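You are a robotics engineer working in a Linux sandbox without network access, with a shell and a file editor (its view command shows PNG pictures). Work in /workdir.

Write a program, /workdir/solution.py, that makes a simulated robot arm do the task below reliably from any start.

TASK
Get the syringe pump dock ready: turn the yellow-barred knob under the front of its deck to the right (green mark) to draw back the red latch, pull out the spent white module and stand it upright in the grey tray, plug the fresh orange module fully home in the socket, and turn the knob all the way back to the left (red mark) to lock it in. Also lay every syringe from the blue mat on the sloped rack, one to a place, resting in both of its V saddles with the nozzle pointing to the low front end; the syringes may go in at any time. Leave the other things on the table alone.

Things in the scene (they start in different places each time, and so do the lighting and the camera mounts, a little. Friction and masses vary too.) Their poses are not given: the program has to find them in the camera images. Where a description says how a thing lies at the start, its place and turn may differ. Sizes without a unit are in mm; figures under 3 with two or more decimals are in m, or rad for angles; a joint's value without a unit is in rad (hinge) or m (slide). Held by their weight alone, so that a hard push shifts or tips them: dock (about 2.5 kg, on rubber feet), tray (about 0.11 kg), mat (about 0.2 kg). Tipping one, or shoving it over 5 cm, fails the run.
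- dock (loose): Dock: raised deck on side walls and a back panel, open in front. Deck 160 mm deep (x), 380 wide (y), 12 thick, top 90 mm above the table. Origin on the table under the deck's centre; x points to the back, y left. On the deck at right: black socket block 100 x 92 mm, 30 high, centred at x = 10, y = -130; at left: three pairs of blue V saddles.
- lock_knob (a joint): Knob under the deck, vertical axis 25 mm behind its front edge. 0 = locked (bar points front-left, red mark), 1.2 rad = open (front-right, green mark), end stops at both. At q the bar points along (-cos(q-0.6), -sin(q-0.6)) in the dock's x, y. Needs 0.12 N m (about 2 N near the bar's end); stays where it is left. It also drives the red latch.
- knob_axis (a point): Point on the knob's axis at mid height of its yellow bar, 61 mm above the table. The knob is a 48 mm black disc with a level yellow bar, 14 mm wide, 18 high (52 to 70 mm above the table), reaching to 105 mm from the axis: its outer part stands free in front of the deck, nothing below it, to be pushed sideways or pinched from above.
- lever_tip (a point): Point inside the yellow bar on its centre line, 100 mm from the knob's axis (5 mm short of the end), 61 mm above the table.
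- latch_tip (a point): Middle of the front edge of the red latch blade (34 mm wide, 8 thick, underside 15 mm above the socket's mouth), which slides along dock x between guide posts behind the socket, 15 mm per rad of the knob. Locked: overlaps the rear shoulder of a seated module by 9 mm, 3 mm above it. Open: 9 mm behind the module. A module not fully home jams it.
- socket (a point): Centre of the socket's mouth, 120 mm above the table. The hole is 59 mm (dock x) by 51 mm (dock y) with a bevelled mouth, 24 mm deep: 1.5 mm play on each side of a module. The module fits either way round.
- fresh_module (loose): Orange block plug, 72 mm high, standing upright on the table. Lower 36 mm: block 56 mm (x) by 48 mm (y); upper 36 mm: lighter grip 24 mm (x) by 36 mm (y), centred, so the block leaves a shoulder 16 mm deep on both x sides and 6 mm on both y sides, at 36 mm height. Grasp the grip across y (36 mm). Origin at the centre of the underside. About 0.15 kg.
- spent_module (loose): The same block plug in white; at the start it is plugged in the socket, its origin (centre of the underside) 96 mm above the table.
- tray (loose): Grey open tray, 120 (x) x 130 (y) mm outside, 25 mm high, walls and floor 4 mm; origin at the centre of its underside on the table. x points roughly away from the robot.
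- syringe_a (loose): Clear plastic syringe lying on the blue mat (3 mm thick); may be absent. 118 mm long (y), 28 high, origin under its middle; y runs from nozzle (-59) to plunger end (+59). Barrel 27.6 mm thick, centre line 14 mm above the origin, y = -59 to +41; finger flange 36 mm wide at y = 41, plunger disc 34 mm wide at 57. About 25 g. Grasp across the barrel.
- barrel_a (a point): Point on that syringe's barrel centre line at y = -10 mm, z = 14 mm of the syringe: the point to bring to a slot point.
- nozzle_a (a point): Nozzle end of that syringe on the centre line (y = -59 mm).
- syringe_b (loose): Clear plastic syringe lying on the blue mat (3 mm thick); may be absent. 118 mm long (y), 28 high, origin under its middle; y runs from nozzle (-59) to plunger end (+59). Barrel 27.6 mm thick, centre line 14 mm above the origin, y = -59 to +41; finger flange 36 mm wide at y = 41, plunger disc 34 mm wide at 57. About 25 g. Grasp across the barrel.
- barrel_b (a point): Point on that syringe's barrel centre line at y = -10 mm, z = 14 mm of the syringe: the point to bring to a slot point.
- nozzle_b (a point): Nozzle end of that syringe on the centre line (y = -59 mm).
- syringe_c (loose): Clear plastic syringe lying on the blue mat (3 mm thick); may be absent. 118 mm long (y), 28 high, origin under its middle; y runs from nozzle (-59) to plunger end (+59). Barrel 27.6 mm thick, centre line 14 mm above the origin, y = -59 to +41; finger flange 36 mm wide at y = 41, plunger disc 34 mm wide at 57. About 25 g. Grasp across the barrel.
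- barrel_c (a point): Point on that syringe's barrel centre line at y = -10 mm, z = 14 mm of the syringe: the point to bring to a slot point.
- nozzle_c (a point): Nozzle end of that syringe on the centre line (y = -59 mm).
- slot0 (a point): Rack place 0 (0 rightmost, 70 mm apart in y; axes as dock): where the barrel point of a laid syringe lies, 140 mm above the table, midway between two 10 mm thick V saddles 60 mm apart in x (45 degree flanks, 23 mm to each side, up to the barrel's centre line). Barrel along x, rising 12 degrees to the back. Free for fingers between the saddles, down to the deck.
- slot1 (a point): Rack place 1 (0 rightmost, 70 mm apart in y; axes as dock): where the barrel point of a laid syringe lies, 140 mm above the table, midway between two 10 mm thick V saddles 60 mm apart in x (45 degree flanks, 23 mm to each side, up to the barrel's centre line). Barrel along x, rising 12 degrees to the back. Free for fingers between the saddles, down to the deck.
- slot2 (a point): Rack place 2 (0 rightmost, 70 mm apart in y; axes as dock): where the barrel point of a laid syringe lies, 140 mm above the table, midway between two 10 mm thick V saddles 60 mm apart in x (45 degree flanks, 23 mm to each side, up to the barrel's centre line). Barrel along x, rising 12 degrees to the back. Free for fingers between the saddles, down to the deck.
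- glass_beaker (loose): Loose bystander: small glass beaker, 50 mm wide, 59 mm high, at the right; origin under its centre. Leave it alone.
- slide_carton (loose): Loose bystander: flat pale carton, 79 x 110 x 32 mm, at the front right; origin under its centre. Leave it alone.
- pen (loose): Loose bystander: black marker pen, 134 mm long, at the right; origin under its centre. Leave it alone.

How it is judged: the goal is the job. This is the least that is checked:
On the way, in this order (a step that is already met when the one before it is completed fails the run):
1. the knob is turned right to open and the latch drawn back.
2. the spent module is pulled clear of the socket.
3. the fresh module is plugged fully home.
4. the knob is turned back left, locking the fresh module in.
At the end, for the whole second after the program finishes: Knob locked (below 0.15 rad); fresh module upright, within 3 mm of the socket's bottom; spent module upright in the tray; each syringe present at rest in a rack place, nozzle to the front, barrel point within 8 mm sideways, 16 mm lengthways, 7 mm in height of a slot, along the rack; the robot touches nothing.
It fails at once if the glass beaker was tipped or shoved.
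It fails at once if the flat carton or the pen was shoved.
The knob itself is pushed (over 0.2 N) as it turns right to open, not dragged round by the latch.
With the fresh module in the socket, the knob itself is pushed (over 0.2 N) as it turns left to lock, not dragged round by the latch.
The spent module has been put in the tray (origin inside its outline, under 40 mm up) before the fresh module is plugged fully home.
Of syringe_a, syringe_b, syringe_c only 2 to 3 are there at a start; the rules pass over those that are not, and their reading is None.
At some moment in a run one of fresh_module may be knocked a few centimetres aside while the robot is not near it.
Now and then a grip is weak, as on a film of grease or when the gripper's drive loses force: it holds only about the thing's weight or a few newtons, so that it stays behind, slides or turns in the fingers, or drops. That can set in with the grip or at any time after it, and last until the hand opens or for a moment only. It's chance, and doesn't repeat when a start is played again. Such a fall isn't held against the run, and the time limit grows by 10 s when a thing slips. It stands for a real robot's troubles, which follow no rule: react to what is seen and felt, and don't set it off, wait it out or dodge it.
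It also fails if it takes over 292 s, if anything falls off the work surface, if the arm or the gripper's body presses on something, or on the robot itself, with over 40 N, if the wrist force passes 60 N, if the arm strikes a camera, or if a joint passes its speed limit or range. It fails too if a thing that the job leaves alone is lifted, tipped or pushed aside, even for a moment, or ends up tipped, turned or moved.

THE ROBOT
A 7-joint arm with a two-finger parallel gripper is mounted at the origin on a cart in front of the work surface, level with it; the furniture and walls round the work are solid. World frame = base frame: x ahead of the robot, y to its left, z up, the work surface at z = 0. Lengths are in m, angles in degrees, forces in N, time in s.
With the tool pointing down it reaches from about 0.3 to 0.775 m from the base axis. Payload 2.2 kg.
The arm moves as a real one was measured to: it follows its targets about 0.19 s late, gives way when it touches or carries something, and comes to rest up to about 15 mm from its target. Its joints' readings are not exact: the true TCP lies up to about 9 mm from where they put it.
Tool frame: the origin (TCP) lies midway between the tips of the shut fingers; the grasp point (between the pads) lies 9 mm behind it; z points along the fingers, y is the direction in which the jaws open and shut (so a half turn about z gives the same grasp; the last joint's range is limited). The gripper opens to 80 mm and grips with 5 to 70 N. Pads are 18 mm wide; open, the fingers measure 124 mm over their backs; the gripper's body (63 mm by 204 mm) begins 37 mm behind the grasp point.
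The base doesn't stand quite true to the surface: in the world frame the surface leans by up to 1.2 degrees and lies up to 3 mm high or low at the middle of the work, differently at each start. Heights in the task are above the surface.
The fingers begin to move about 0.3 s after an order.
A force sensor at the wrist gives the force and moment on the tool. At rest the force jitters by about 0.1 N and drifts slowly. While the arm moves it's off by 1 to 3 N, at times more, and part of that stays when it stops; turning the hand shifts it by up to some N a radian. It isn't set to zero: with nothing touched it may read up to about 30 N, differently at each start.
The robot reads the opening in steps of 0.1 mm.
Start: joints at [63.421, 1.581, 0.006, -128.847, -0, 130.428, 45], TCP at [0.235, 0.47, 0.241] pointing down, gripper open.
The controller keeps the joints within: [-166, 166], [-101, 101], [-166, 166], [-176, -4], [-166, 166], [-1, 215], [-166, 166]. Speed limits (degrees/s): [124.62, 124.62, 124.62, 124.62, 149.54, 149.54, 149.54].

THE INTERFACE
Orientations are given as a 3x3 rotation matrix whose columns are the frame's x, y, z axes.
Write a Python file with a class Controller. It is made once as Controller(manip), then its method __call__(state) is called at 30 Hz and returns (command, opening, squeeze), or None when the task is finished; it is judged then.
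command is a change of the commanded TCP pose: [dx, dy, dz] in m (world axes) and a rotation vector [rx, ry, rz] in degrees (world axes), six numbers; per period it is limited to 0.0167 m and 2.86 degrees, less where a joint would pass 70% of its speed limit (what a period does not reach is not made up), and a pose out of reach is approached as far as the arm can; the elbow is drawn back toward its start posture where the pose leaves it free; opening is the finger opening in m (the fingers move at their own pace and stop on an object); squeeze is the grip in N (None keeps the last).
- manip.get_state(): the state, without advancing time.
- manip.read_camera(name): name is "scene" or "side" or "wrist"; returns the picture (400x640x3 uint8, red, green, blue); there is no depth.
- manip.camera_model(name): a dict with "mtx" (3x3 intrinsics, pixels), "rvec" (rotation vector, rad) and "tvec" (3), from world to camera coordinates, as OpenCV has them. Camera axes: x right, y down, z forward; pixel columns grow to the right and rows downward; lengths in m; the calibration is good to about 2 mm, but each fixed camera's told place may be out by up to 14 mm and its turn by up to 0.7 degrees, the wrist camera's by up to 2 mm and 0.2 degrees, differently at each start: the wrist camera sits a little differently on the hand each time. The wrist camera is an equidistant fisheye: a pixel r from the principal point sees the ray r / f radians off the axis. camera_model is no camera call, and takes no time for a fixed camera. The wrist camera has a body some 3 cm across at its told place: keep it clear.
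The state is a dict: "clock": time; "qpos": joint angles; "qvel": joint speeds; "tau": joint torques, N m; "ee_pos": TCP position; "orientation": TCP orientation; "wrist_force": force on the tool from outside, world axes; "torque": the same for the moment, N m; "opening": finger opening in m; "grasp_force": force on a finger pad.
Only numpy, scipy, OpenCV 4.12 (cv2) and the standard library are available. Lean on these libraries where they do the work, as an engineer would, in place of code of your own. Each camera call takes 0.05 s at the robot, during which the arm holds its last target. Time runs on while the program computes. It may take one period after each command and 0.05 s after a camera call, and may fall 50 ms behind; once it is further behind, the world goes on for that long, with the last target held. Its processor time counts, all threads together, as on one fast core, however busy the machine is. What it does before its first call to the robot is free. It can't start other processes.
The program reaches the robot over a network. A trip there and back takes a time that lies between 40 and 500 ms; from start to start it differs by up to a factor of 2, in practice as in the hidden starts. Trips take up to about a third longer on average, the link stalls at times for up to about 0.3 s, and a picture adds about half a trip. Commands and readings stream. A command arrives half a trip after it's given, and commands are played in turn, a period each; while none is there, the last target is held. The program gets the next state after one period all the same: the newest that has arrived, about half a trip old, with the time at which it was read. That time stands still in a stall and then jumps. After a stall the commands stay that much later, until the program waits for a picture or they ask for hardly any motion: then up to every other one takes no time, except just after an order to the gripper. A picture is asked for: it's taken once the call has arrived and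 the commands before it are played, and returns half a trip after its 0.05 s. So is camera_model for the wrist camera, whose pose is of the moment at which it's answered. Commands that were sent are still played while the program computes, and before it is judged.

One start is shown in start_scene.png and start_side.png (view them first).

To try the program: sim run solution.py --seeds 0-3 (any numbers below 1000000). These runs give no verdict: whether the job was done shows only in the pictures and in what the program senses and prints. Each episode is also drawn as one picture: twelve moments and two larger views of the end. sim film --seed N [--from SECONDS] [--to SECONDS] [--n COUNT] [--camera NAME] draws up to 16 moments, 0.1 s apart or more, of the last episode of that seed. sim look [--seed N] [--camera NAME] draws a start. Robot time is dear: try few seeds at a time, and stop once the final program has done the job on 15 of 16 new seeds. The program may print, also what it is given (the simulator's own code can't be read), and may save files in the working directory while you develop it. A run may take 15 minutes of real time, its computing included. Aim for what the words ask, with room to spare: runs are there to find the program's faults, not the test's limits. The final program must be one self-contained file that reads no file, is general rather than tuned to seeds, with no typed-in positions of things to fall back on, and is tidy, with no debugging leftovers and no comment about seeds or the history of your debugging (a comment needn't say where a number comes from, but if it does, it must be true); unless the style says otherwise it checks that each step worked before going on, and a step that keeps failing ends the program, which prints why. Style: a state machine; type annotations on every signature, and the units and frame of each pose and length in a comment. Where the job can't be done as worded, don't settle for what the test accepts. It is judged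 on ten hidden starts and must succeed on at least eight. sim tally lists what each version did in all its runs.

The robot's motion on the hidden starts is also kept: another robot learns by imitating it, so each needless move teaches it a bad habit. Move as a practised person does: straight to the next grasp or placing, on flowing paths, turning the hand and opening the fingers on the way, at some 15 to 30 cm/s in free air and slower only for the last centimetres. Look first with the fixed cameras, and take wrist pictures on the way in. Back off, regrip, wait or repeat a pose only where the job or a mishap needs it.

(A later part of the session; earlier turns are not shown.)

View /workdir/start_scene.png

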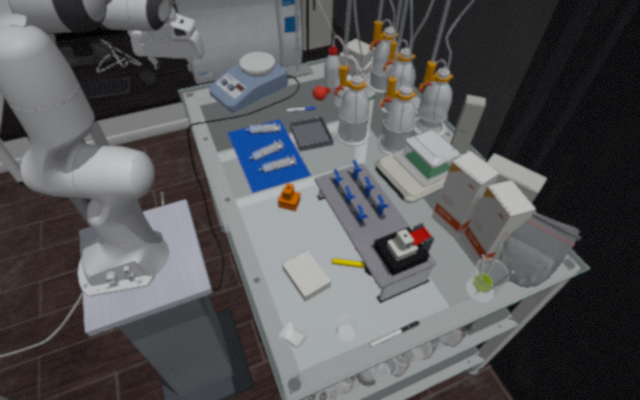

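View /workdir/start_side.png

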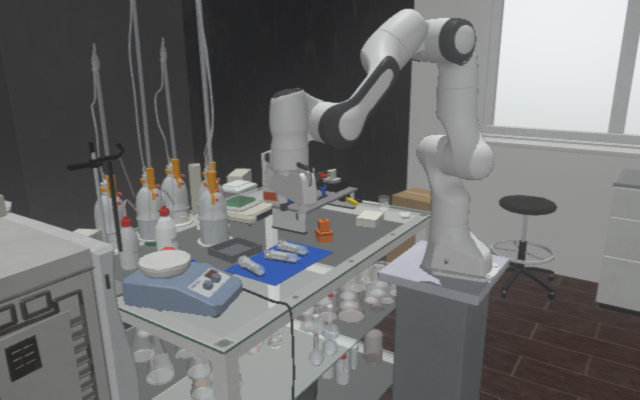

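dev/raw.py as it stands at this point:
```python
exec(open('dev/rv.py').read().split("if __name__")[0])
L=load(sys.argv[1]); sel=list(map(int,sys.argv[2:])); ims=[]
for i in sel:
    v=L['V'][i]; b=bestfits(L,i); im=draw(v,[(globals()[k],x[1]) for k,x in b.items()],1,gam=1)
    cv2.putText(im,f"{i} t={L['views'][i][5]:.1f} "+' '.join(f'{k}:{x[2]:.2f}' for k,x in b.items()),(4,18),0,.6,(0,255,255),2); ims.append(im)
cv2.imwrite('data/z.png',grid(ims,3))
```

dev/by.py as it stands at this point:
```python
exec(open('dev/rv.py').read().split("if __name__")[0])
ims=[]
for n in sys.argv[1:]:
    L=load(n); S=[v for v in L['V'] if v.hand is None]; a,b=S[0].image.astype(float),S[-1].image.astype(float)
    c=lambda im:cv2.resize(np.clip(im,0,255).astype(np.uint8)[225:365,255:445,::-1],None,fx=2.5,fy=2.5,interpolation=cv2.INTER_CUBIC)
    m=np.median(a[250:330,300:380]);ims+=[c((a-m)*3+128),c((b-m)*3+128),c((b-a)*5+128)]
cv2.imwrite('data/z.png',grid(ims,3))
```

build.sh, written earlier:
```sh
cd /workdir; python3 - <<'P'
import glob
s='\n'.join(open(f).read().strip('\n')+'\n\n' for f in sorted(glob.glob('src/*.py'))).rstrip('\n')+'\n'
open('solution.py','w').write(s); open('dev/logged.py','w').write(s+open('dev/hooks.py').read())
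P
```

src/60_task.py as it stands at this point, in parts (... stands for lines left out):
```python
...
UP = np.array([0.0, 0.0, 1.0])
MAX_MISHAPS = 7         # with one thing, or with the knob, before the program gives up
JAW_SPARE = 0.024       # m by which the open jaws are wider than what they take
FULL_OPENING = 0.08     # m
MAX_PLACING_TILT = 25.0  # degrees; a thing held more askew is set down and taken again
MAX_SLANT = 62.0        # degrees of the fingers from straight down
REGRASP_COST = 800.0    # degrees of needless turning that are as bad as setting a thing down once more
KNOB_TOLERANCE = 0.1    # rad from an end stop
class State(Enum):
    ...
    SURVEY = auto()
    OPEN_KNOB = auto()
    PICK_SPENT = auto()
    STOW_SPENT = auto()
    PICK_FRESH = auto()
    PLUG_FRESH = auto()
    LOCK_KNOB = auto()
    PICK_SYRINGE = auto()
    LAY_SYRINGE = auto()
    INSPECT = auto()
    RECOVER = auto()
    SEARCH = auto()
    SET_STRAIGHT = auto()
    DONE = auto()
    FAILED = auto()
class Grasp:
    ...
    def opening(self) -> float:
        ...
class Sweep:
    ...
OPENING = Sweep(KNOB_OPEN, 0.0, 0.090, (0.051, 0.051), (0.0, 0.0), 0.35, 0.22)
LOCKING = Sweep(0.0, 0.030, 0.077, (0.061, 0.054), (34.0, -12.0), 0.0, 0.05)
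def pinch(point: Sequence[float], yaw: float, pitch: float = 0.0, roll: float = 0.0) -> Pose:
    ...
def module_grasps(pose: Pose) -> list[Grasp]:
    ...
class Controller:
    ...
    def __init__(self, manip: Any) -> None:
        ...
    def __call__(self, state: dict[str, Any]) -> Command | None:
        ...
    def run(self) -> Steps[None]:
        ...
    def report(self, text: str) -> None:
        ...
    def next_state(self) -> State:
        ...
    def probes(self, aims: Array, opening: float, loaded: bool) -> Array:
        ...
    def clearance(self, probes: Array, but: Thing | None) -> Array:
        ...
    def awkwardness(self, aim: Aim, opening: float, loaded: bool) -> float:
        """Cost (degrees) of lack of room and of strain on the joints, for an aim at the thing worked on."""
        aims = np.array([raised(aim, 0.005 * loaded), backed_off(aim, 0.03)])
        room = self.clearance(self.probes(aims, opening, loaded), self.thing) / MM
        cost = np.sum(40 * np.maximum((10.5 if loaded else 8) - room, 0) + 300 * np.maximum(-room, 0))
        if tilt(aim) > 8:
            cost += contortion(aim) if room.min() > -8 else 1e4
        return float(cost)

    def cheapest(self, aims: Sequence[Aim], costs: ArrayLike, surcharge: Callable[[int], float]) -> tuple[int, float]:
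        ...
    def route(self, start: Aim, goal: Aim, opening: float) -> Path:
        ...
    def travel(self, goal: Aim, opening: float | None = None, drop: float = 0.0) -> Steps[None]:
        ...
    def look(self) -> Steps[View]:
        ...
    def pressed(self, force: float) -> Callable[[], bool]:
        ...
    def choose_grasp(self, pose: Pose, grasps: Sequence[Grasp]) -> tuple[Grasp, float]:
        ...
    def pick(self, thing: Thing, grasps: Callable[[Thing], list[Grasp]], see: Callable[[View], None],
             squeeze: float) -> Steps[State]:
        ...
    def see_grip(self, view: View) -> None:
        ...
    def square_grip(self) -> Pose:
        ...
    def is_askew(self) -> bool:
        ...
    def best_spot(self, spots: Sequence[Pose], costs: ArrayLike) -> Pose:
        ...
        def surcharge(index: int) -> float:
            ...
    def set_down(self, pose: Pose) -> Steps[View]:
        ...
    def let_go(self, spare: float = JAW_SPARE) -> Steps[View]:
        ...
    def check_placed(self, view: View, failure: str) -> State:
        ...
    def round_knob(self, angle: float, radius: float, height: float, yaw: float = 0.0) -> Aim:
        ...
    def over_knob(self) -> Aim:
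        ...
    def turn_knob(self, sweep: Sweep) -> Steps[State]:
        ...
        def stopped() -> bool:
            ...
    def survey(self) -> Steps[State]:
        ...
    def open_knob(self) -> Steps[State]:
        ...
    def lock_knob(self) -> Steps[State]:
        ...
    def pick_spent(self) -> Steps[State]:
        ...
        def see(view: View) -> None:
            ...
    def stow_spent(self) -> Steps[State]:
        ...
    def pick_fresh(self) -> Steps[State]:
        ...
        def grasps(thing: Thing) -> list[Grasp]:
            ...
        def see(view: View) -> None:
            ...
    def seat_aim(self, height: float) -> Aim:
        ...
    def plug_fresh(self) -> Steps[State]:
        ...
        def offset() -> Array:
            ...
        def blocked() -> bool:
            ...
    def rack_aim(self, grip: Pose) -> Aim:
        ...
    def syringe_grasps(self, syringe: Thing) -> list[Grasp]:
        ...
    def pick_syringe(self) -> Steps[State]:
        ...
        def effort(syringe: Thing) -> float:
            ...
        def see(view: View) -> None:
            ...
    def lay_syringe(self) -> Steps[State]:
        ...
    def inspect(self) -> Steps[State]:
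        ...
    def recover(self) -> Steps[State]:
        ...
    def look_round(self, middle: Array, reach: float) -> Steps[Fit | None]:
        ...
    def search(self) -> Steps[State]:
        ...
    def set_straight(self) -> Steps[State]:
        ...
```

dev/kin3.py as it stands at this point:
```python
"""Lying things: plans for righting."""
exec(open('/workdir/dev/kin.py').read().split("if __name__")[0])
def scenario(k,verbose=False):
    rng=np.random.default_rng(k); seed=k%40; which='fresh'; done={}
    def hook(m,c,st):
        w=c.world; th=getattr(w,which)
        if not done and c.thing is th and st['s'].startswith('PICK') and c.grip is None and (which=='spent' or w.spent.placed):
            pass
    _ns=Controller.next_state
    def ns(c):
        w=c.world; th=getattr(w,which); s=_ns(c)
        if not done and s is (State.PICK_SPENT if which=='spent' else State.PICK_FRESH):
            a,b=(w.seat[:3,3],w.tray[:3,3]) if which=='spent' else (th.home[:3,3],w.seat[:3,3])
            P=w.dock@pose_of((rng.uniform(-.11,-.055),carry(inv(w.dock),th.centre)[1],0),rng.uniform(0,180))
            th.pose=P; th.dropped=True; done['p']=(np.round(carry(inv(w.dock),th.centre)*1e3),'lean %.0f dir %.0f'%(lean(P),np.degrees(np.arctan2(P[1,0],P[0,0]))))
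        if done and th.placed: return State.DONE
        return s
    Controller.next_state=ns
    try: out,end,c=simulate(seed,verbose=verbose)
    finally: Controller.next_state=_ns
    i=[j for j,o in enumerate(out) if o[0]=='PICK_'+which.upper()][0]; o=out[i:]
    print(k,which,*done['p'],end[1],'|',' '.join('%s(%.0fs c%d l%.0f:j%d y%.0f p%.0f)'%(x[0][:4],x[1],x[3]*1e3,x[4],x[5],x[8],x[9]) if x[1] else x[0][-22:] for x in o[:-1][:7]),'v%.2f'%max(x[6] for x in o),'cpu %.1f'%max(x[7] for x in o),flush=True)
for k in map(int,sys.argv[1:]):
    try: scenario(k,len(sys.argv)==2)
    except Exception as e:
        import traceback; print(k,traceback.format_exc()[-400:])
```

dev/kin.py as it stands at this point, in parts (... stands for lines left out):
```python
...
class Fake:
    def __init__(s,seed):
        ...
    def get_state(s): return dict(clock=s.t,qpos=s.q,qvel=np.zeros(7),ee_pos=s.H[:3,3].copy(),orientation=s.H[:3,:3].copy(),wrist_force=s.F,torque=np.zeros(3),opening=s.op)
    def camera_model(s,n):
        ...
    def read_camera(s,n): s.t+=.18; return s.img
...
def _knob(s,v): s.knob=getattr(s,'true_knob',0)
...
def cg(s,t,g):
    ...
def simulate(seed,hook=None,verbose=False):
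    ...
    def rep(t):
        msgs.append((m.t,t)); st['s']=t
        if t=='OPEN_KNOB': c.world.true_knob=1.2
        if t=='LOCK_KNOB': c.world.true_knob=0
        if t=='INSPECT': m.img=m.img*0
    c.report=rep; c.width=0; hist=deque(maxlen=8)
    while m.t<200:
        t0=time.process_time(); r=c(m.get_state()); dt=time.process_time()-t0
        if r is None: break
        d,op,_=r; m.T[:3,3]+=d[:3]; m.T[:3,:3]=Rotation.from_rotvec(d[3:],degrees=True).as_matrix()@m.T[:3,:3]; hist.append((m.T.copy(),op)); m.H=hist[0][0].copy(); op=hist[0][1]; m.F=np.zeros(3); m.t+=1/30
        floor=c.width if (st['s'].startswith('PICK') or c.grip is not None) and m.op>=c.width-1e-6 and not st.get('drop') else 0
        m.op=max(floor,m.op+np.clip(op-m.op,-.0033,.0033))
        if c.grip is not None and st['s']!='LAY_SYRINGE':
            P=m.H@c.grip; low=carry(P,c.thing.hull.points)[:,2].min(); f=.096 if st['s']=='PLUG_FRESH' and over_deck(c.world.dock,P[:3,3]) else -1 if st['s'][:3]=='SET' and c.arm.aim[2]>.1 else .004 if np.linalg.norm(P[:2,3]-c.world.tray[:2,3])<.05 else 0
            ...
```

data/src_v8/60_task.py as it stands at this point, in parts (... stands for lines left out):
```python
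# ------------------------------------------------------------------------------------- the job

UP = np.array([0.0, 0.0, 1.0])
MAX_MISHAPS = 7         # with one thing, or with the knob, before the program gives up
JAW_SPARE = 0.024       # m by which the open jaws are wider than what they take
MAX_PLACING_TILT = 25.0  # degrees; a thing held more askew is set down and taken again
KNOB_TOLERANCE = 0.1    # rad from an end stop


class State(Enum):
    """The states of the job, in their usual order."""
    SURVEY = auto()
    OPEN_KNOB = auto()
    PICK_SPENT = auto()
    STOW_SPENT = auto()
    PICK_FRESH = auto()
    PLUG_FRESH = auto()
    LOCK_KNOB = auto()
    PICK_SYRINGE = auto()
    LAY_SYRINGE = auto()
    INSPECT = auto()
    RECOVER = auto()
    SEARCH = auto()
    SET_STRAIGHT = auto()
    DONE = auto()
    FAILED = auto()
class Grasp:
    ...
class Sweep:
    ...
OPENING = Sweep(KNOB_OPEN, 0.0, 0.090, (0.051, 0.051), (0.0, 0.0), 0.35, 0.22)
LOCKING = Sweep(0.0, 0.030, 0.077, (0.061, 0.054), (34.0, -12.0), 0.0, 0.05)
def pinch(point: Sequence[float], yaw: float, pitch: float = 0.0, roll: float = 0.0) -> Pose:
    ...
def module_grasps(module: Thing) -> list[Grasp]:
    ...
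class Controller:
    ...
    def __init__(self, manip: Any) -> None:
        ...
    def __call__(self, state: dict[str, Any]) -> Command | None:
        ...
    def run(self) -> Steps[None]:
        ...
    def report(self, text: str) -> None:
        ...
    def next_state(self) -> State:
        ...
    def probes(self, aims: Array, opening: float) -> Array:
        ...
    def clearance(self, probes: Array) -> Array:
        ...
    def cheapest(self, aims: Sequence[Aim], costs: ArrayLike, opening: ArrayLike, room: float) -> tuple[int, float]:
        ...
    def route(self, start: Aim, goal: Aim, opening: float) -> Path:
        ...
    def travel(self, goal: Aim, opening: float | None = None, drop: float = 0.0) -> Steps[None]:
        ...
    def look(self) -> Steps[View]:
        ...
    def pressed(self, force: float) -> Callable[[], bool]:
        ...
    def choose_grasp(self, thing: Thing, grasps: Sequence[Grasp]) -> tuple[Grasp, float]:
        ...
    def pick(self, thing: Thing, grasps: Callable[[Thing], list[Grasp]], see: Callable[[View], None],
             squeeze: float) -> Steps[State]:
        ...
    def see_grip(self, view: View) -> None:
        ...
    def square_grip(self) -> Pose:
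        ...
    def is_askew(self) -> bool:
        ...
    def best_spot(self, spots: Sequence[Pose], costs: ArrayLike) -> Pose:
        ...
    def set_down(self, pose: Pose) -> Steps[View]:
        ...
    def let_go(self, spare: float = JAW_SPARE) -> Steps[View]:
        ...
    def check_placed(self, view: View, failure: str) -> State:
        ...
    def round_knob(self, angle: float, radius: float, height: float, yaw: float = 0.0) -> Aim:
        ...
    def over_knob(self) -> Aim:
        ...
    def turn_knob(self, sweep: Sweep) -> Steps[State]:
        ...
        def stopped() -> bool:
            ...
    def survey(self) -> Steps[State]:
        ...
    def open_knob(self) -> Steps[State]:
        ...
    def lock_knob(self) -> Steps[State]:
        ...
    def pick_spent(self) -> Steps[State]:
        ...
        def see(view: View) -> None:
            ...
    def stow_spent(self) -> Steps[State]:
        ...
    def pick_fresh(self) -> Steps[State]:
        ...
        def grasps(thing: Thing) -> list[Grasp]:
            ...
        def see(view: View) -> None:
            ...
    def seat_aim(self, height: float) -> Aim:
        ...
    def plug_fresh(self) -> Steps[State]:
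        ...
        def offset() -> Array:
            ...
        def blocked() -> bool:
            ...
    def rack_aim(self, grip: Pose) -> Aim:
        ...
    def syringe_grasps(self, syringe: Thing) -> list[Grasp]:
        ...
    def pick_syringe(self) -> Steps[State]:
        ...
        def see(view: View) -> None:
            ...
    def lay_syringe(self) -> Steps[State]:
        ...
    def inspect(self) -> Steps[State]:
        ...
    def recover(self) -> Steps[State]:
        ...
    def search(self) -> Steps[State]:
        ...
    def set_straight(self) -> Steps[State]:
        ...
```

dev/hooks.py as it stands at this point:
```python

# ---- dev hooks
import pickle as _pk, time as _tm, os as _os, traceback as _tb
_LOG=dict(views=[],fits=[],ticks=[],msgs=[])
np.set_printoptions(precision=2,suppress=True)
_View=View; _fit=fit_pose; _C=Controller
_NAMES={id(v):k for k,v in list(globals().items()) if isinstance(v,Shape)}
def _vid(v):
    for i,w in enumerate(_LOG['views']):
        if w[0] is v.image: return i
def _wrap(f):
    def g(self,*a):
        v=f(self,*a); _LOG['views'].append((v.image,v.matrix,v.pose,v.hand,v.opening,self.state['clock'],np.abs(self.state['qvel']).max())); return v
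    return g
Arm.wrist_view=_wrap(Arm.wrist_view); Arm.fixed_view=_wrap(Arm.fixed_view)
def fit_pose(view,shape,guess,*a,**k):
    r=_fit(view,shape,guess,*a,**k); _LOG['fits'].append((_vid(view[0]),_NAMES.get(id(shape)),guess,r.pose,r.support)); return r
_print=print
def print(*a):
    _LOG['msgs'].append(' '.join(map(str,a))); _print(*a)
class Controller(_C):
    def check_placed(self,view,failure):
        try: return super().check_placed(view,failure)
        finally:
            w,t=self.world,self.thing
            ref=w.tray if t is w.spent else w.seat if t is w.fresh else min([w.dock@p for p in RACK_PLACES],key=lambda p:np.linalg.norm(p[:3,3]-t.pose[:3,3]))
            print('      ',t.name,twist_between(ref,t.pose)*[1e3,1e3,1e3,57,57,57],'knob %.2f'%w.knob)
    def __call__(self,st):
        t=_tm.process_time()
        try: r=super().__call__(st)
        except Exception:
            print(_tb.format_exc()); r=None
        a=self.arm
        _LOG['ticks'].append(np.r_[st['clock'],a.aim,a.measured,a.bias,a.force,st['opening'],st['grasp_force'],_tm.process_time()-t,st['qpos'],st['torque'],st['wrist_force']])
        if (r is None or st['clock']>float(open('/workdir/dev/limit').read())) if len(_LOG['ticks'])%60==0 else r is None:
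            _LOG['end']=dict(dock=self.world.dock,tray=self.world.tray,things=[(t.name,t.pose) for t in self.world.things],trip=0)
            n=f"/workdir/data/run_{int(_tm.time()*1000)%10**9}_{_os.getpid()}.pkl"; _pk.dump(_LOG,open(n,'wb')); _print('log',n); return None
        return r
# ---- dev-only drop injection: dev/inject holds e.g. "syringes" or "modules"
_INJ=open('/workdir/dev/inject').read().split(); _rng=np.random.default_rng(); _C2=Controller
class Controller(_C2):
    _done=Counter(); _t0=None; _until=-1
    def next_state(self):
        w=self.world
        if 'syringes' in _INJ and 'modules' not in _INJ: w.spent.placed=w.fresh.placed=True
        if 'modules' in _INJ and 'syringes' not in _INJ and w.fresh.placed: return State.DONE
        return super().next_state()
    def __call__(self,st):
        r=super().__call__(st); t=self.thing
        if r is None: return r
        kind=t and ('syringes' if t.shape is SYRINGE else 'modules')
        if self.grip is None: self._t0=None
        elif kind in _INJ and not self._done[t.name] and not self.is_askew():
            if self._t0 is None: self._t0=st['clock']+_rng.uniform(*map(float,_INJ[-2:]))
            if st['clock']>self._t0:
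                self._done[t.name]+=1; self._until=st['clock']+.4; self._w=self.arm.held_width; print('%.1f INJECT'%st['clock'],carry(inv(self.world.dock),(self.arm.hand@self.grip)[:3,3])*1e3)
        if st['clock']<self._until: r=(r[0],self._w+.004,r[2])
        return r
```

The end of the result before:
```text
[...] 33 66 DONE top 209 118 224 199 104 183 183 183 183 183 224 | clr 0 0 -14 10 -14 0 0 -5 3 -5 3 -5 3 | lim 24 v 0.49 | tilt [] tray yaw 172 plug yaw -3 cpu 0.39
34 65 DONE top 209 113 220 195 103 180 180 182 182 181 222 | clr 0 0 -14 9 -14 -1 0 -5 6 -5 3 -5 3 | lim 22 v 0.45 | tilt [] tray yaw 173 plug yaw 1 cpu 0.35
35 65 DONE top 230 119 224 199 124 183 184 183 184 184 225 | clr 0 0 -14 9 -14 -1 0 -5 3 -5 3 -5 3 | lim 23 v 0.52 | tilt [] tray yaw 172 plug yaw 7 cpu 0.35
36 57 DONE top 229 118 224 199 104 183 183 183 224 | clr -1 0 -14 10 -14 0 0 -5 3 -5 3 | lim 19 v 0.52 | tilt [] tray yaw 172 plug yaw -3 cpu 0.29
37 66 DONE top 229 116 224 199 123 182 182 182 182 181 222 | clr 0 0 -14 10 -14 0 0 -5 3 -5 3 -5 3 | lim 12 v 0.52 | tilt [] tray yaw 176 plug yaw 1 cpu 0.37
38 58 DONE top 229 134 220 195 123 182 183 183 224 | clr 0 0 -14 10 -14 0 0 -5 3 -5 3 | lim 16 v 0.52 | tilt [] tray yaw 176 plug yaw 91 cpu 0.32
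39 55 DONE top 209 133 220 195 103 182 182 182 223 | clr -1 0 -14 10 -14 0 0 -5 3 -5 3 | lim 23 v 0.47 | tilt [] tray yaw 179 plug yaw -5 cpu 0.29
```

```bash
cd /workdir && python3 - <<'E'
exec(open('dev/edit.py').read())
sub('src/60_task.py',[
(("        room = self.clearance(self.probes(aims, opening, loaded), self.thing) / MM","        return float(cost)\n\n    def cheapest"),
'''        room = self.world.distance(self.probes(aims, opening, loaded).reshape(-1, 3), self.thing).reshape(2, -1) / MM
        cost = 40 * np.maximum((10.5 if loaded else 8) - room.min(1), 0).sum() + 300 * np.maximum(-room, 0).sum()
        if tilt(aim) > 8:
            cost += contortion(aim) if cost < 6000 else 6000
''')])
sub('dev/kin.py',[("f=.096 if st['s']=='PLUG_FRESH' and over_deck(c.world.dock,P[:3,3]) else","f=.096 if st['s']=='PLUG_FRESH' and np.linalg.norm(P[:2,3]-c.world.seat[:2,3])<.02 else")])
E
export OMP_NUM_THREADS=1 OPENBLAS_NUM_THREADS=1; for i in 0 1 2 3; do (python3 dev/kin3.py $(seq $((i*5)) $((i*5+4))) > data/k$i.txt 2>&1;  python3 dev/kin2.py $(seq $((i*6)) $((i*6+5))) > data/n$i.txt 2>&1) & done; wait; cat data/k?.txt data/n?.txt | cut -c1-260
```

```text
0 fresh [-75. 170.  36.] lean 0 dir 52 DONE | PICK(5s c-3 l37:j4 y142 p45) SET_(4s c-3 l30:j4 y120 p45) PICK(5s c12 l26:j4 y30 p0) v0.54 cpu 0.3
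1 fresh [-82. 248.  36.] lean 0 dir 178 DONE | PICK(5s c1 l26:j4 y-2 p0) v0.41 cpu 0.1
2 fresh [-96. 219.  36.] lean 0 dir 55 DONE | PICK(4s c10 l37:j4 y145 p-0) v0.38 cpu 0.1
3 fresh [-105.  106.   36.] lean 0 dir 41 DONE | PICK(4s c-4 l22:j4 y131 p15) v0.47 cpu 0.2
4 fresh [-58. 236.  36.] lean 0 dir 96 DONE | PICK(4s c9 l34:j4 y96 p-0) v0.37 cpu 0.1
5 fresh [-66.  70.  36.] lean 0 dir 139 DONE | PICK(6s c-5 l21:j4 y139 p60) SET_(5s c-6 l16:j4 y120 p60) PICK(4s c10 l11:j4 y120 p0) v0.53 cpu 0.3
6 fresh [-80. 124.  36.] lean 0 dir 59 DONE | PICK(5s c-4 l22:j5 y149 p60) SET_(8s c-2 l21:j5 y120 p60) PICK(6s c17 l18:j4 y30 p-0) v0.58 cpu 0.3
7 fresh [-76.  60.  36.] lean 0 dir 159 DONE | PICK(5s c-5 l20:j4 y159 p30) SET_(8s c-1 l15:j4 y120 p30) PICK(4s c9 l15:j4 y120 p0) v0.55 cpu 0.3
8 fresh [-92.  52.  36.] lean 0 dir -176 DONE | PICK(6s c3 l22:j4 y4 p-15) v0.45 cpu 0.1
9 fresh [-62. 183.  36.] lean 0 dir 55 DONE | PICK(5s c-1 l38:j4 y145 p45) SET_(7s c-3 l33:j4 y120 p45) PICK(5s c8 l32:j4 y30 p0) v0.54 cpu 0.2
10 fresh [-57.  94.  36.] lean 0 dir 42 DONE | PICK(6s c-6 l32:j4 y132 p60) SET_(5s c-5 l19:j4 y120 p60) PICK(6s c4 l23:j4 y30 p0) v0.54 cpu 0.2
11 fresh [-103.  109.   36.] lean 0 dir 80 DONE | PICK(4s c10 l33:j7 y170 p-0) v0.42 cpu 0.1
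12 fresh [-96. 155.  36.] lean 0 dir 162 DONE | PICK(4s c-1 l40:j4 y162 p-0) v0.39 cpu 0.1
13 fresh [-62.  68.  36.] lean 0 dir 149 DONE | PICK(6s c-5 l-4:j6 y148 p60) SET_(7s c-5 l-12:j6 y120 p60) PICK(4s c14 l32:j4 y120 p0) v0.54 cpu 0.2
14 fresh [-64. 128.  36.] lean 0 dir 71 DONE | PICK(4s c-5 l40:j4 y161 p-0) v0.37 cpu 0.1
15 fresh [-72. 166.  36.] lean 0 dir 146 DONE | PICK(4s c-3 l34:j4 y146 p15) v0.43 cpu 0.2
16 fresh [-79.  70.  36.] lean 0 dir 73 DONE | PICK(4s c-5 l11:j6 y163 p30) SET_(6s c-1 l8:j6 y120 p30) PICK(5s c9 l21:j4 y30 p0) v0.55 cpu 0.2
17 fresh [-64. 137.  36.] lean 0 dir 36 DONE | PICK(5s c-6 l34:j4 y126 p30) SET_(5s c-6 l21:j4 y120 p30) PICK(5s c9 l25:j4 y30 p0) v0.53 cpu 0.2
18 fresh [-88. 103.  36.] lean 0 dir 132 DONE | PICK(7s c-5 l25:j4 y43 p-60) SET_(4s c-5 l30:j4 y60 p-60) PICK(6s c14 l22:j4 y-30 p-0) v0.54 cpu 0.3
19 fresh [-87.  39.  36.] lean 0 dir 157 DONE | PICK(4s c-3 l15:j6 y157 p30) SET_(6s c0 l12:j6 y120 p30) PICK(4s c5 l27:j4 y120 p0) v0.54 cpu 0.3
0 spent [ 21. 255.  23.] lean 90 dir 15 DONE | PICK(6s c-3 l33:j7 y195 p0) SET_(5s c-5 l32:j7 y120 p-0) PICK(3s c8 l51:j4 y120 p-30) SET_(5s c2 l31:j4 y120 p60) PICK(6s c4 l21:j4 y30 p0) v0.55 cpu 0.6
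1 fresh [-103.   88.   27.] lean 90 dir 120 DONE | PICK(9s c3 l14:j4 y30 p-60) SET_(7s c0 l10:j4 y0 p30) PICK(6s c6 l16:j4 y90 p30) SET_(6s c-5 l14:j4 y90 p-60) PICK(6s c-5 l14:j4 y-0 p0) v0.57 cpu 0.6
2 spent [ 29. 251.  34.] lean 180 dir 60 DONE | PICK(6s c-5 l-37:j7 y-30 p-60) SET_(8s c-5 l-37:j7 y90 p30) PICK(3s c4 l35:j4 y90 p0) SET_(6s c2 l24:j7 y-90 p-0) PICK(6s c4 l21:j7 y90 p30) SET_(7s c-3 l25:j4 y180 p-60) PICK(4s c0 l25:j4 y180 p-0) v0.53 cpu 2.2
3 fresh [-241.  103.   28.] lean 90 dir -75 DONE | PICK(6s c10 l17:j4 y105 p-45) SET_(6s c5 l12:j4 y90 p45) PICK(4s c9 l20:j4 y90 p0) v0.53 cpu 0.2
4 spent [ 61. 246.  27.] lean 90 dir -90 DONE | PICK(5s c0 l42:j4 y90 p-15) SET_(6s c-6 l30:j4 y-60 p-15) PICK(6s c-1 l28:j7 y120 p30) SET_(6s c2 l39:j4 y90 p-60) PICK(4s c18 l45:j4 y90 p0) v0.52 cpu 2.1
5 fresh [-102.   21.   28.] lean 90 dir -90 DONE | PICK(6s c-4 l11:j7 y180 p0) SET_(4s c-2 l13:j7 y150 p0) PICK(6s c13 l12:j4 y60 p-45) SET_(7s c5 l14:j4 y120 p45) PICK(4s c4 l20:j4 y120 p0) v0.59 cpu 0.3
6 spent [ 16. 251.  36.] lean 180 dir 30 DONE | PICK(5s c-5 l27:j6 y30 p-30) SET_(6s c-20 l27:j6 y60 p60) PICK(3s c-12 l54:j2 y60 p45) SET_(7s c-5 l22:j4 y120 p45) PICK(4s c-3 l19:j4 y120 p0) SET_(6s c4 l20:j4 y-60 p0) PICK(6s c8 l19:j4 y120 p30) v0.58 cpu 1.8
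7 fresh [-84. -39.  24.] lean 90 dir -0 DONE | PICK(8s c4 l16:j4 y0 p-30) SET_(7s c4 l15:j4 y90 p-30) PICK(5s c10 l10:j4 y90 p45) SET_(6s c4 l9:j4 y90 p-45) PICK(5s c10 l10:j4 y-0 p0) v0.56 cpu 0.5
8 spent [ 15. 288.  24.] lean 90 dir 45 DONE | PICK(7s c0 l-1:j7 y-45 p-30) SET_(8s c4 l3:j7 y180 p-30) PICK(6s c3 l13:j4 y90 p-45) SET_(5s c5 l9:j4 y90 p45) PICK(5s c12 l9:j4 y180 p0) v0.54 cpu 3.6
9 fresh [-104.  -33.   28.] lean 90 dir 90 DONE | PICK(9s c9 l16:j6 y0 p-30) SET_(7s c3 l17:j6 y150 p-30) PICK(6s c18 l17:j4 y60 p-45) SET_(6s c3 l17:j4 y60 p45) PICK(4s c8 l20:j4 y60 p-0) v0.58 cpu 2.4
10 spent [ 85. 302.  25.] lean 90 dir 90 DONE | PICK(7s c0 l25:j6 y-0 p-30) SET_(8s c2 l25:j6 y180 p-30) PICK(6s c0 l19:j4 y90 p-45) SET_(6s c2 l17:j4 y90 p45) PICK(4s c7 l17:j4 y90 p-0) v0.53 cpu 3.8
11 fresh [-129.  129.   37.] lean 180 dir 15 DONE | PICK(7s c9 l19:j4 y15 p-30) SET_(7s c-21 l23:j4 y90 p60) PICK(7s c-12 l20:j4 y0 p0) SET_(4s c5 l21:j4 y-30 p0) PICK(6s c10 l17:j4 y60 p-45) SET_(6s c5 l18:j4 y90 p45) PICK(5s c16 l20:j4 y0 p0) v0.58 cpu 2.2
12 spent [-68. 220.  27.] lean 90 dir -165 DONE | PICK(8s c0 l21:j4 y105 p30) SET_(6s c3 l28:j4 y60 p30) PICK(6s c6 l-34:j7 y-30 p-30) SET_(8s c3 l-33:j7 y120 p60) PICK(4s c18 l27:j4 y120 p0) v0.55 cpu 2.1
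13 fresh [-171.  -70.   24.] lean 90 dir -105 DONE | PICK(7s c10 l19:j7 y165 p0) SET_(4s c3 l21:j7 y150 p0) PICK(5s c15 l24:j4 y60 p-45) SET_(6s c3 l21:j4 y60 p45) PICK(5s c28 l18:j4 y-30 p-0) v0.55 cpu 0.2
14 spent [-26. 241.  28.] lean 90 dir 120 DONE | PICK(6s c0 l24:j4 y120 p30) SET_(7s c4 l18:j4 y90 p-60) PICK(4s c17 l13:j4 y90 p-0) v0.52 cpu 0.3
15 fresh [-119.  181.   27.] lean 90 dir -90 DONE | PICK(8s c10 l25:j4 y0 p-15) SET_(4s c3 l17:j4 y-30 p-15) PICK(6s c18 l15:j4 y60 p-45) SET_(6s c3 l18:j4 y60 p45) PICK(4s c17 l14:j4 y60 p0) v0.57 cpu 1.3
16 spent [ 33. 251.  29.] lean 90 dir -30 DONE | PICK(8s c0 l-8:j7 y-120 p-0) SET_(4s c4 l-8:j7 y-90 p-0) PICK(5s c9 l6:j7 y-0 p30) SET_(7s c5 l30:j4 y90 p-60) PICK(4s c3 l29:j4 y90 p-0) v0.52 cpu 0.3
17 fresh [-142.  -16.   28.] lean 90 dir -15 DONE | PICK(4s c10 l21:j7 y165 p0) SET_(4s c4 l14:j4 y180 p0) PICK(4s c7 l14:j4 y180 p-30) SET_(7s c4 l17:j4 y120 p60) PICK(4s c18 l17:j4 y120 p0) v0.56 cpu 0.2
18 spent [ 51. 281.  26.] lean 90 dir 90 DONE | PICK(5s c0 l49:j4 y90 p-15) SET_(5s c6 l17:j4 y90 p-15) PICK(4s c9 l13:j4 y90 p30) SET_(5s c6 l13:j4 y90 p-60) PICK(5s c14 l15:j4 y180 p-0) v0.53 cpu 0.7
19 fresh [-219.   22.   37.] lean 180 dir -75 DONE | PICK(5s c8 l26:j4 y105 p-45) SET_(8s c5 l19:j4 y-90 p45) PICK(7s c1 l22:j4 y90 p30) SET_(5s c5 l22:j4 y90 p-60) PICK(6s c10 l22:j4 y-0 p0) v0.55 cpu 1.6
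20 spent [ 17. 254.  23.] lean 90 dir 15 DONE | PICK(6s c-6 l32:j4 y195 p0) SET_(5s c-6 l33:j7 y120 p-0) PICK(4s c3 l39:j4 y120 p-30) SET_(6s c2 l31:j4 y150 p60) PICK(6s c13 l28:j4 y60 p0) v0.54 cpu 1.0
21 fresh [-128.   25.   37.] lean 180 dir 60 DONE | PICK(5s c9 l8:j6 y150 p30) SET_(7s c5 l9:j6 y90 p-60) PICK(5s c13 l19:j4 y90 p30) SET_(5s c5 l19:j4 y90 p-60) PICK(4s c26 l19:j4 y90 p0) v0.54 cpu 0.5
22 spent [ 38. 315.  35.] lean 180 dir -15 DONE | PICK(6s c0 l19:j4 y-15 p-45) SET_(8s c-4 l21:j4 y120 p45) PICK(5s c0 l15:j4 y120 p-30) SET_(6s c3 l15:j4 y120 p60) PICK(6s c18 l5:j7 y210 p-0) v0.76 cpu 1.8
23 fresh [-128.   84.   27.] lean 90 dir 120 DONE | PICK(9s c9 l24:j4 y30 p-45) SET_(8s c4 l27:j4 y-90 p45) PICK(5s c11 l20:j4 y0 p-0) SET_(4s c4 l20:j4 y0 p0) PICK(6s c4 l20:j4 y180 p-30) SET_(7s c3 l22:j4 y120 p60) PICK(6s c17 l21:j4 y30 p0) v0.55 cpu 2.8
```

```bash
cd /workdir && python3 - <<'E'
exec(open('dev/edit.py').read())
sub('src/60_task.py',[("JAW_SPARE = 0.024 ","JAW_SPARE = 0.020 ")])
sub('dev/hooks.py',[("if 'syringes' in _INJ and 'modules' not in _INJ:","if 'syringes' in _INJ and 'all' not in _INJ:"),("if 'modules' in _INJ and 'syringes' not in _INJ and","if 'modules' in _INJ and 'all' not in _INJ and")])
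E
echo "all syringes 0.3 2.0" > dev/inject; echo 170 > dev/limit; sh build.sh; sim run dev/logged.py --seeds 7,19 2>&1 | tail -150; sim tally | tail -2
```

```text
seed 7: ran (89.13 s, 5.45 s of it while the program computed)
  peaks (forces smoothed over 0.04 s; joint_speed as a share of its limit): {'wrist_N': 11.07, 'joint_speed': 0.56}
  printed:
      0.0 s  SURVEY
      4.9 s  OPEN_KNOB
      7.8 s  PICK_SPENT
     11.7 s  STOW_SPENT
           spent module [ -7.55   0.45   4.44  -0.6   -0.48 149.07] knob 1.19
     18.9 s  PICK_FRESH
     24.4 s  PLUG_FRESH
     30.3 s  fresh module: it caught on the socket's rim
     30.3 s  RECOVER
     31.1 s  PLUG_FRESH
           fresh module [ 0.17 -1.54 -0.08  0.04  1.02 -0.07] knob 1.19
     35.4 s  LOCK_KNOB
     40.0 s  PICK_SYRINGE
     45.5 s  LAY_SYRINGE
    46.5 INJECT [-130.46  423.01  114.79]
     47.5 s  syringe 1: it slipped out of the fingers
     47.5 s  RECOVER
     47.5 s  SEARCH
     50.4 s  PICK_SYRINGE
     58.2 s  LAY_SYRINGE
           syringe 1 [   0.24   -0.31    2.76 -178.92   -0.02    0.47] knob 0.02
     63.1 s  PICK_SYRINGE
     68.7 s  LAY_SYRINGE
    69.3 INJECT [-156.56  309.21   28.81]
     70.3 s  syringe 2: it slipped out of the fingers
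     70.3 s  RECOVER
     70.3 s  SEARCH
     73.6 s  PICK_SYRINGE
     81.3 s  LAY_SYRINGE
           syringe 2 [  1.71  -0.03   2.53 -11.34  -0.45   0.03] knob 0.02
     86.2 s  INSPECT
           syringe 1 [   0.89   -0.26    1.51 -178.67   -0.92   -1.05] knob 0.02
           syringe 2 [  1.73   0.03   2.43 -11.38  -0.55   0.02] knob 0.02
     87.6 s  DONE
    log /workdir/data/run_221086592_3904.pkl
seed 19: ran (84.67 s, 5.48 s of it while the program computed)
  peaks (forces smoothed over 0.04 s; joint_speed as a share of its limit): {'wrist_N': 6.54, 'joint_speed': 0.5}
  printed:
      0.1 s  SURVEY
      4.3 s  OPEN_KNOB
      7.4 s  PICK_SPENT
     11.3 s  STOW_SPENT
           spent module [ -5.6    1.09   3.77  -0.05   0.34 164.1 ] knob 1.21
     18.7 s  PICK_FRESH
     22.6 s  fresh module: it is not where it was expected
     22.6 s  RECOVER
     22.6 s  SEARCH
     36.3 s  PICK_FRESH
     39.9 s  fresh module: it is not where it was expected
     39.9 s  RECOVER
     39.9 s  SEARCH
     44.8 s  PICK_FRESH
     48.4 s  fresh module: it is not where it was expected
     48.4 s  RECOVER
     48.4 s  SEARCH
     53.4 s  PICK_FRESH
     57.3 s  fresh module: it is not where it was expected
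     57.3 s  RECOVER
     57.3 s  SEARCH
     62.3 s  PICK_FRESH
     65.9 s  fresh module: it is not where it was expected
     65.9 s  RECOVER
     65.9 s  SEARCH
     70.8 s  PICK_FRESH
     74.8 s  fresh module: it is not where it was expected
     74.8 s  RECOVER
     74.8 s  SEARCH
     79.6 s  PICK_FRESH
     83.2 s  fresh module: it is not where it was expected
     83.2 s  giving up: PICK_FRESH keeps failing
     83.2 s  FAILED
    log /workdir/data/run_221085882_3903.pkl
seed 7 drawn, picture: /workdir/pics/film_16_7.png
seed 19 drawn, picture: /workdir/pics/film_16_19.png
2 run
version 9, dev/logged.py: 2 runs, on seeds 7,19; peak wrist force 11 N, highest fall 100 mm, largest shift of a thing to be left alone 13 mm
The program as it stands hasn't run.
```

```bash
cd /workdir && python3 dev/rv.py 221085882 | cut -c1-100 | head -24; python3 dev/raw.py 221085882 0 6 7 8 9 10 11 12 13; cp data/z.png data/a.png; python3 dev/by.py 221086592 221085882; sim film --seed 7 --from 0 --to 89 --n 2 --camera scene; sim film --seed 19 --from 0 --to 84 --n 2 --camera scene; python3 - <<'E'
import cv2,glob,os,numpy as np
f=sorted(glob.glob('/workdir/pics/*'),key=os.path.getmtime)[-2:]
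out=[]
for n in f:
    im=cv2.imread(n); h,w=im.shape[:2]; a,b=im[:,:w//2],im[:,w//2:]
    out.append(np.hstack([b,np.clip((b.astype(float)-a)*4+128,0,255).astype(np.uint8)]))
cv2.imwrite('/workdir/data/z.png',np.vstack(out))
E
```

View /workdir/data/a.png

View /workdir/data/z.png

```text
0 t=0.1 qv=0 DOCK 0.84 [602.97 -47.62  -0.16] [-7.28  0.04  0.03] d [-2.02 -0.85 -0.16  0.03  0.04 -
0 t=0.1 qv=0 TRAY 0.91 [602.14 301.43  -0.32] [-1.5  -0.08  0.09] d [ 0.19 -2.47 -0.16  0.09 -0.08 -
0 t=0.1 qv=0 FRESH 0.83 [491.05   2.57  -0.4 ] [124.52  -0.08  -0.07] d [ 0.01  1.44 -0.4  -0.07 -0.
0 t=0.1 qv=0 SYRINGE 0.94 [445.26 195.24  16.96] [-106.37   -0.05    0.  ] d [-0.86 -0.09 -0.04  0. 
1 t=4.3 qv=7 DOCK 0.82 [629.54 -55.42   5.85] [-7.48 -1.36  0.33] d [ 5.48 -4.43  6.01  0.29 -1.4  -
3 t=9.6 qv=1 DOCK 0.82 [630.12 -59.56   3.88] [-7.16 -1.79  0.01] d [ 1.07 -4.04 -1.97 -0.3  -0.43  
3 t=9.6 qv=1 SPENT 0.80 [ 620.72 -189.22   99.83] [-7.38 -1.65  0.35] d [-0.16  0.2  -0.28  0.33  0.
4 t=16.6 qv=5 SPENT 0.88 [616.61 288.22  68.29] [163.03   1.02   0.1 ] d [-1.31  0.49 -0.75 -0.04  0
4 t=16.6 qv=5 TRAY 0.86 [630.4  297.51   7.57] [-1.48 -1.28  1.24] d [-0.12 -0.14  0.87  1.05  0.14 
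5 t=18.7 qv=2 SPENT 0.91 [624.75 298.66  11.25] [163.48   0.98  -1.3 ] d [ 0.25  0.89 -1.28  0.42 -0
6 t=18.7 qv=2 FRESH 0.58 [537.78  35.97   0.01] [29.91 -0.06 -0.01] d [ 2.14  2.01  0.01 -0.01 -0.06
7 t=22.6 qv=4 DOCK 0.66 [630.38 -55.14   5.82] [-7.08 -1.74  0.57] d [-0.23  4.41  1.94  0.56  0.05 
7 t=22.6 qv=4 FRESH 0.01 [497.71 -37.36   0.82] [51.89 -1.41 -1.04] d [ 4.92 -0.01 -0.81 -0.02  0.07
8 t=24.5 qv=2 FRESH 0.42 [557.3   44.74  50.11] [ 124.95   65.49 -165.29] d [ 0.19 -0.9   0.18  0.03
11 t=34.7 qv=6 FRESH 0.96 [563.31  26.22   0.5 ] [120.78   0.48  -1.34] d [-0.73 -8.31 -1.51 -1.33  
13 t=39.9 qv=1 DOCK 0.67 [630.3  -54.91   5.7 ] [-7.05 -1.81  0.6 ] d [-0.11  0.22 -0.11  0.03 -0.07
13 t=39.9 qv=1 FRESH 0.01 [495.67 -41.57  -1.16] [131.28   1.47  -0.35] d [ 0.   -2.5  -1.72  1.    
14 t=43.4 qv=1 FRESH 0.99 [561.62  25.61  36.21] [120.25   1.34 179.02] d [ 0.1   0.07  0.28  0.07 -
16 t=48.4 qv=1 DOCK 0.68 [630.27 -54.94   5.66] [-7.05 -1.79  0.61] d [-0.03 -0.03 -0.04  0.01  0.03
16 t=48.4 qv=1 FRESH 0.00 [562.41  25.43   0.79] [120.36   0.72  -1.47] d [ 0. -0. -0.  0.  0. -0.]
17 t=51.8 qv=1 FRESH 1.00 [562.54  25.66   0.52] [120.39   0.53  -1.61] d [-1.18 -2.24 -3.5  -1.6   
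19 t=57.3 qv=1 DOCK 0.68 [630.32 -54.84   5.71] [-7.02 -1.81  0.59] d [ 0.04  0.1   0.05 -0.02 -0.02
19 t=57.3 qv=1 FRESH 0.00 [562.54  25.66   0.52] [120.39   0.53  -1.61] d [ 0.  0. -0. -0.  0.  0.]
20 t=60.6 qv=1 FRESH 0.99 [562.44  25.45   1.3 ] [120.39   0.66  -1.7 ] d [-1.33 -1.91 -2.72 -1.69  
picture: /workdir/pics/part_6_7.png
picture: /workdir/pics/part_7_19.png
```

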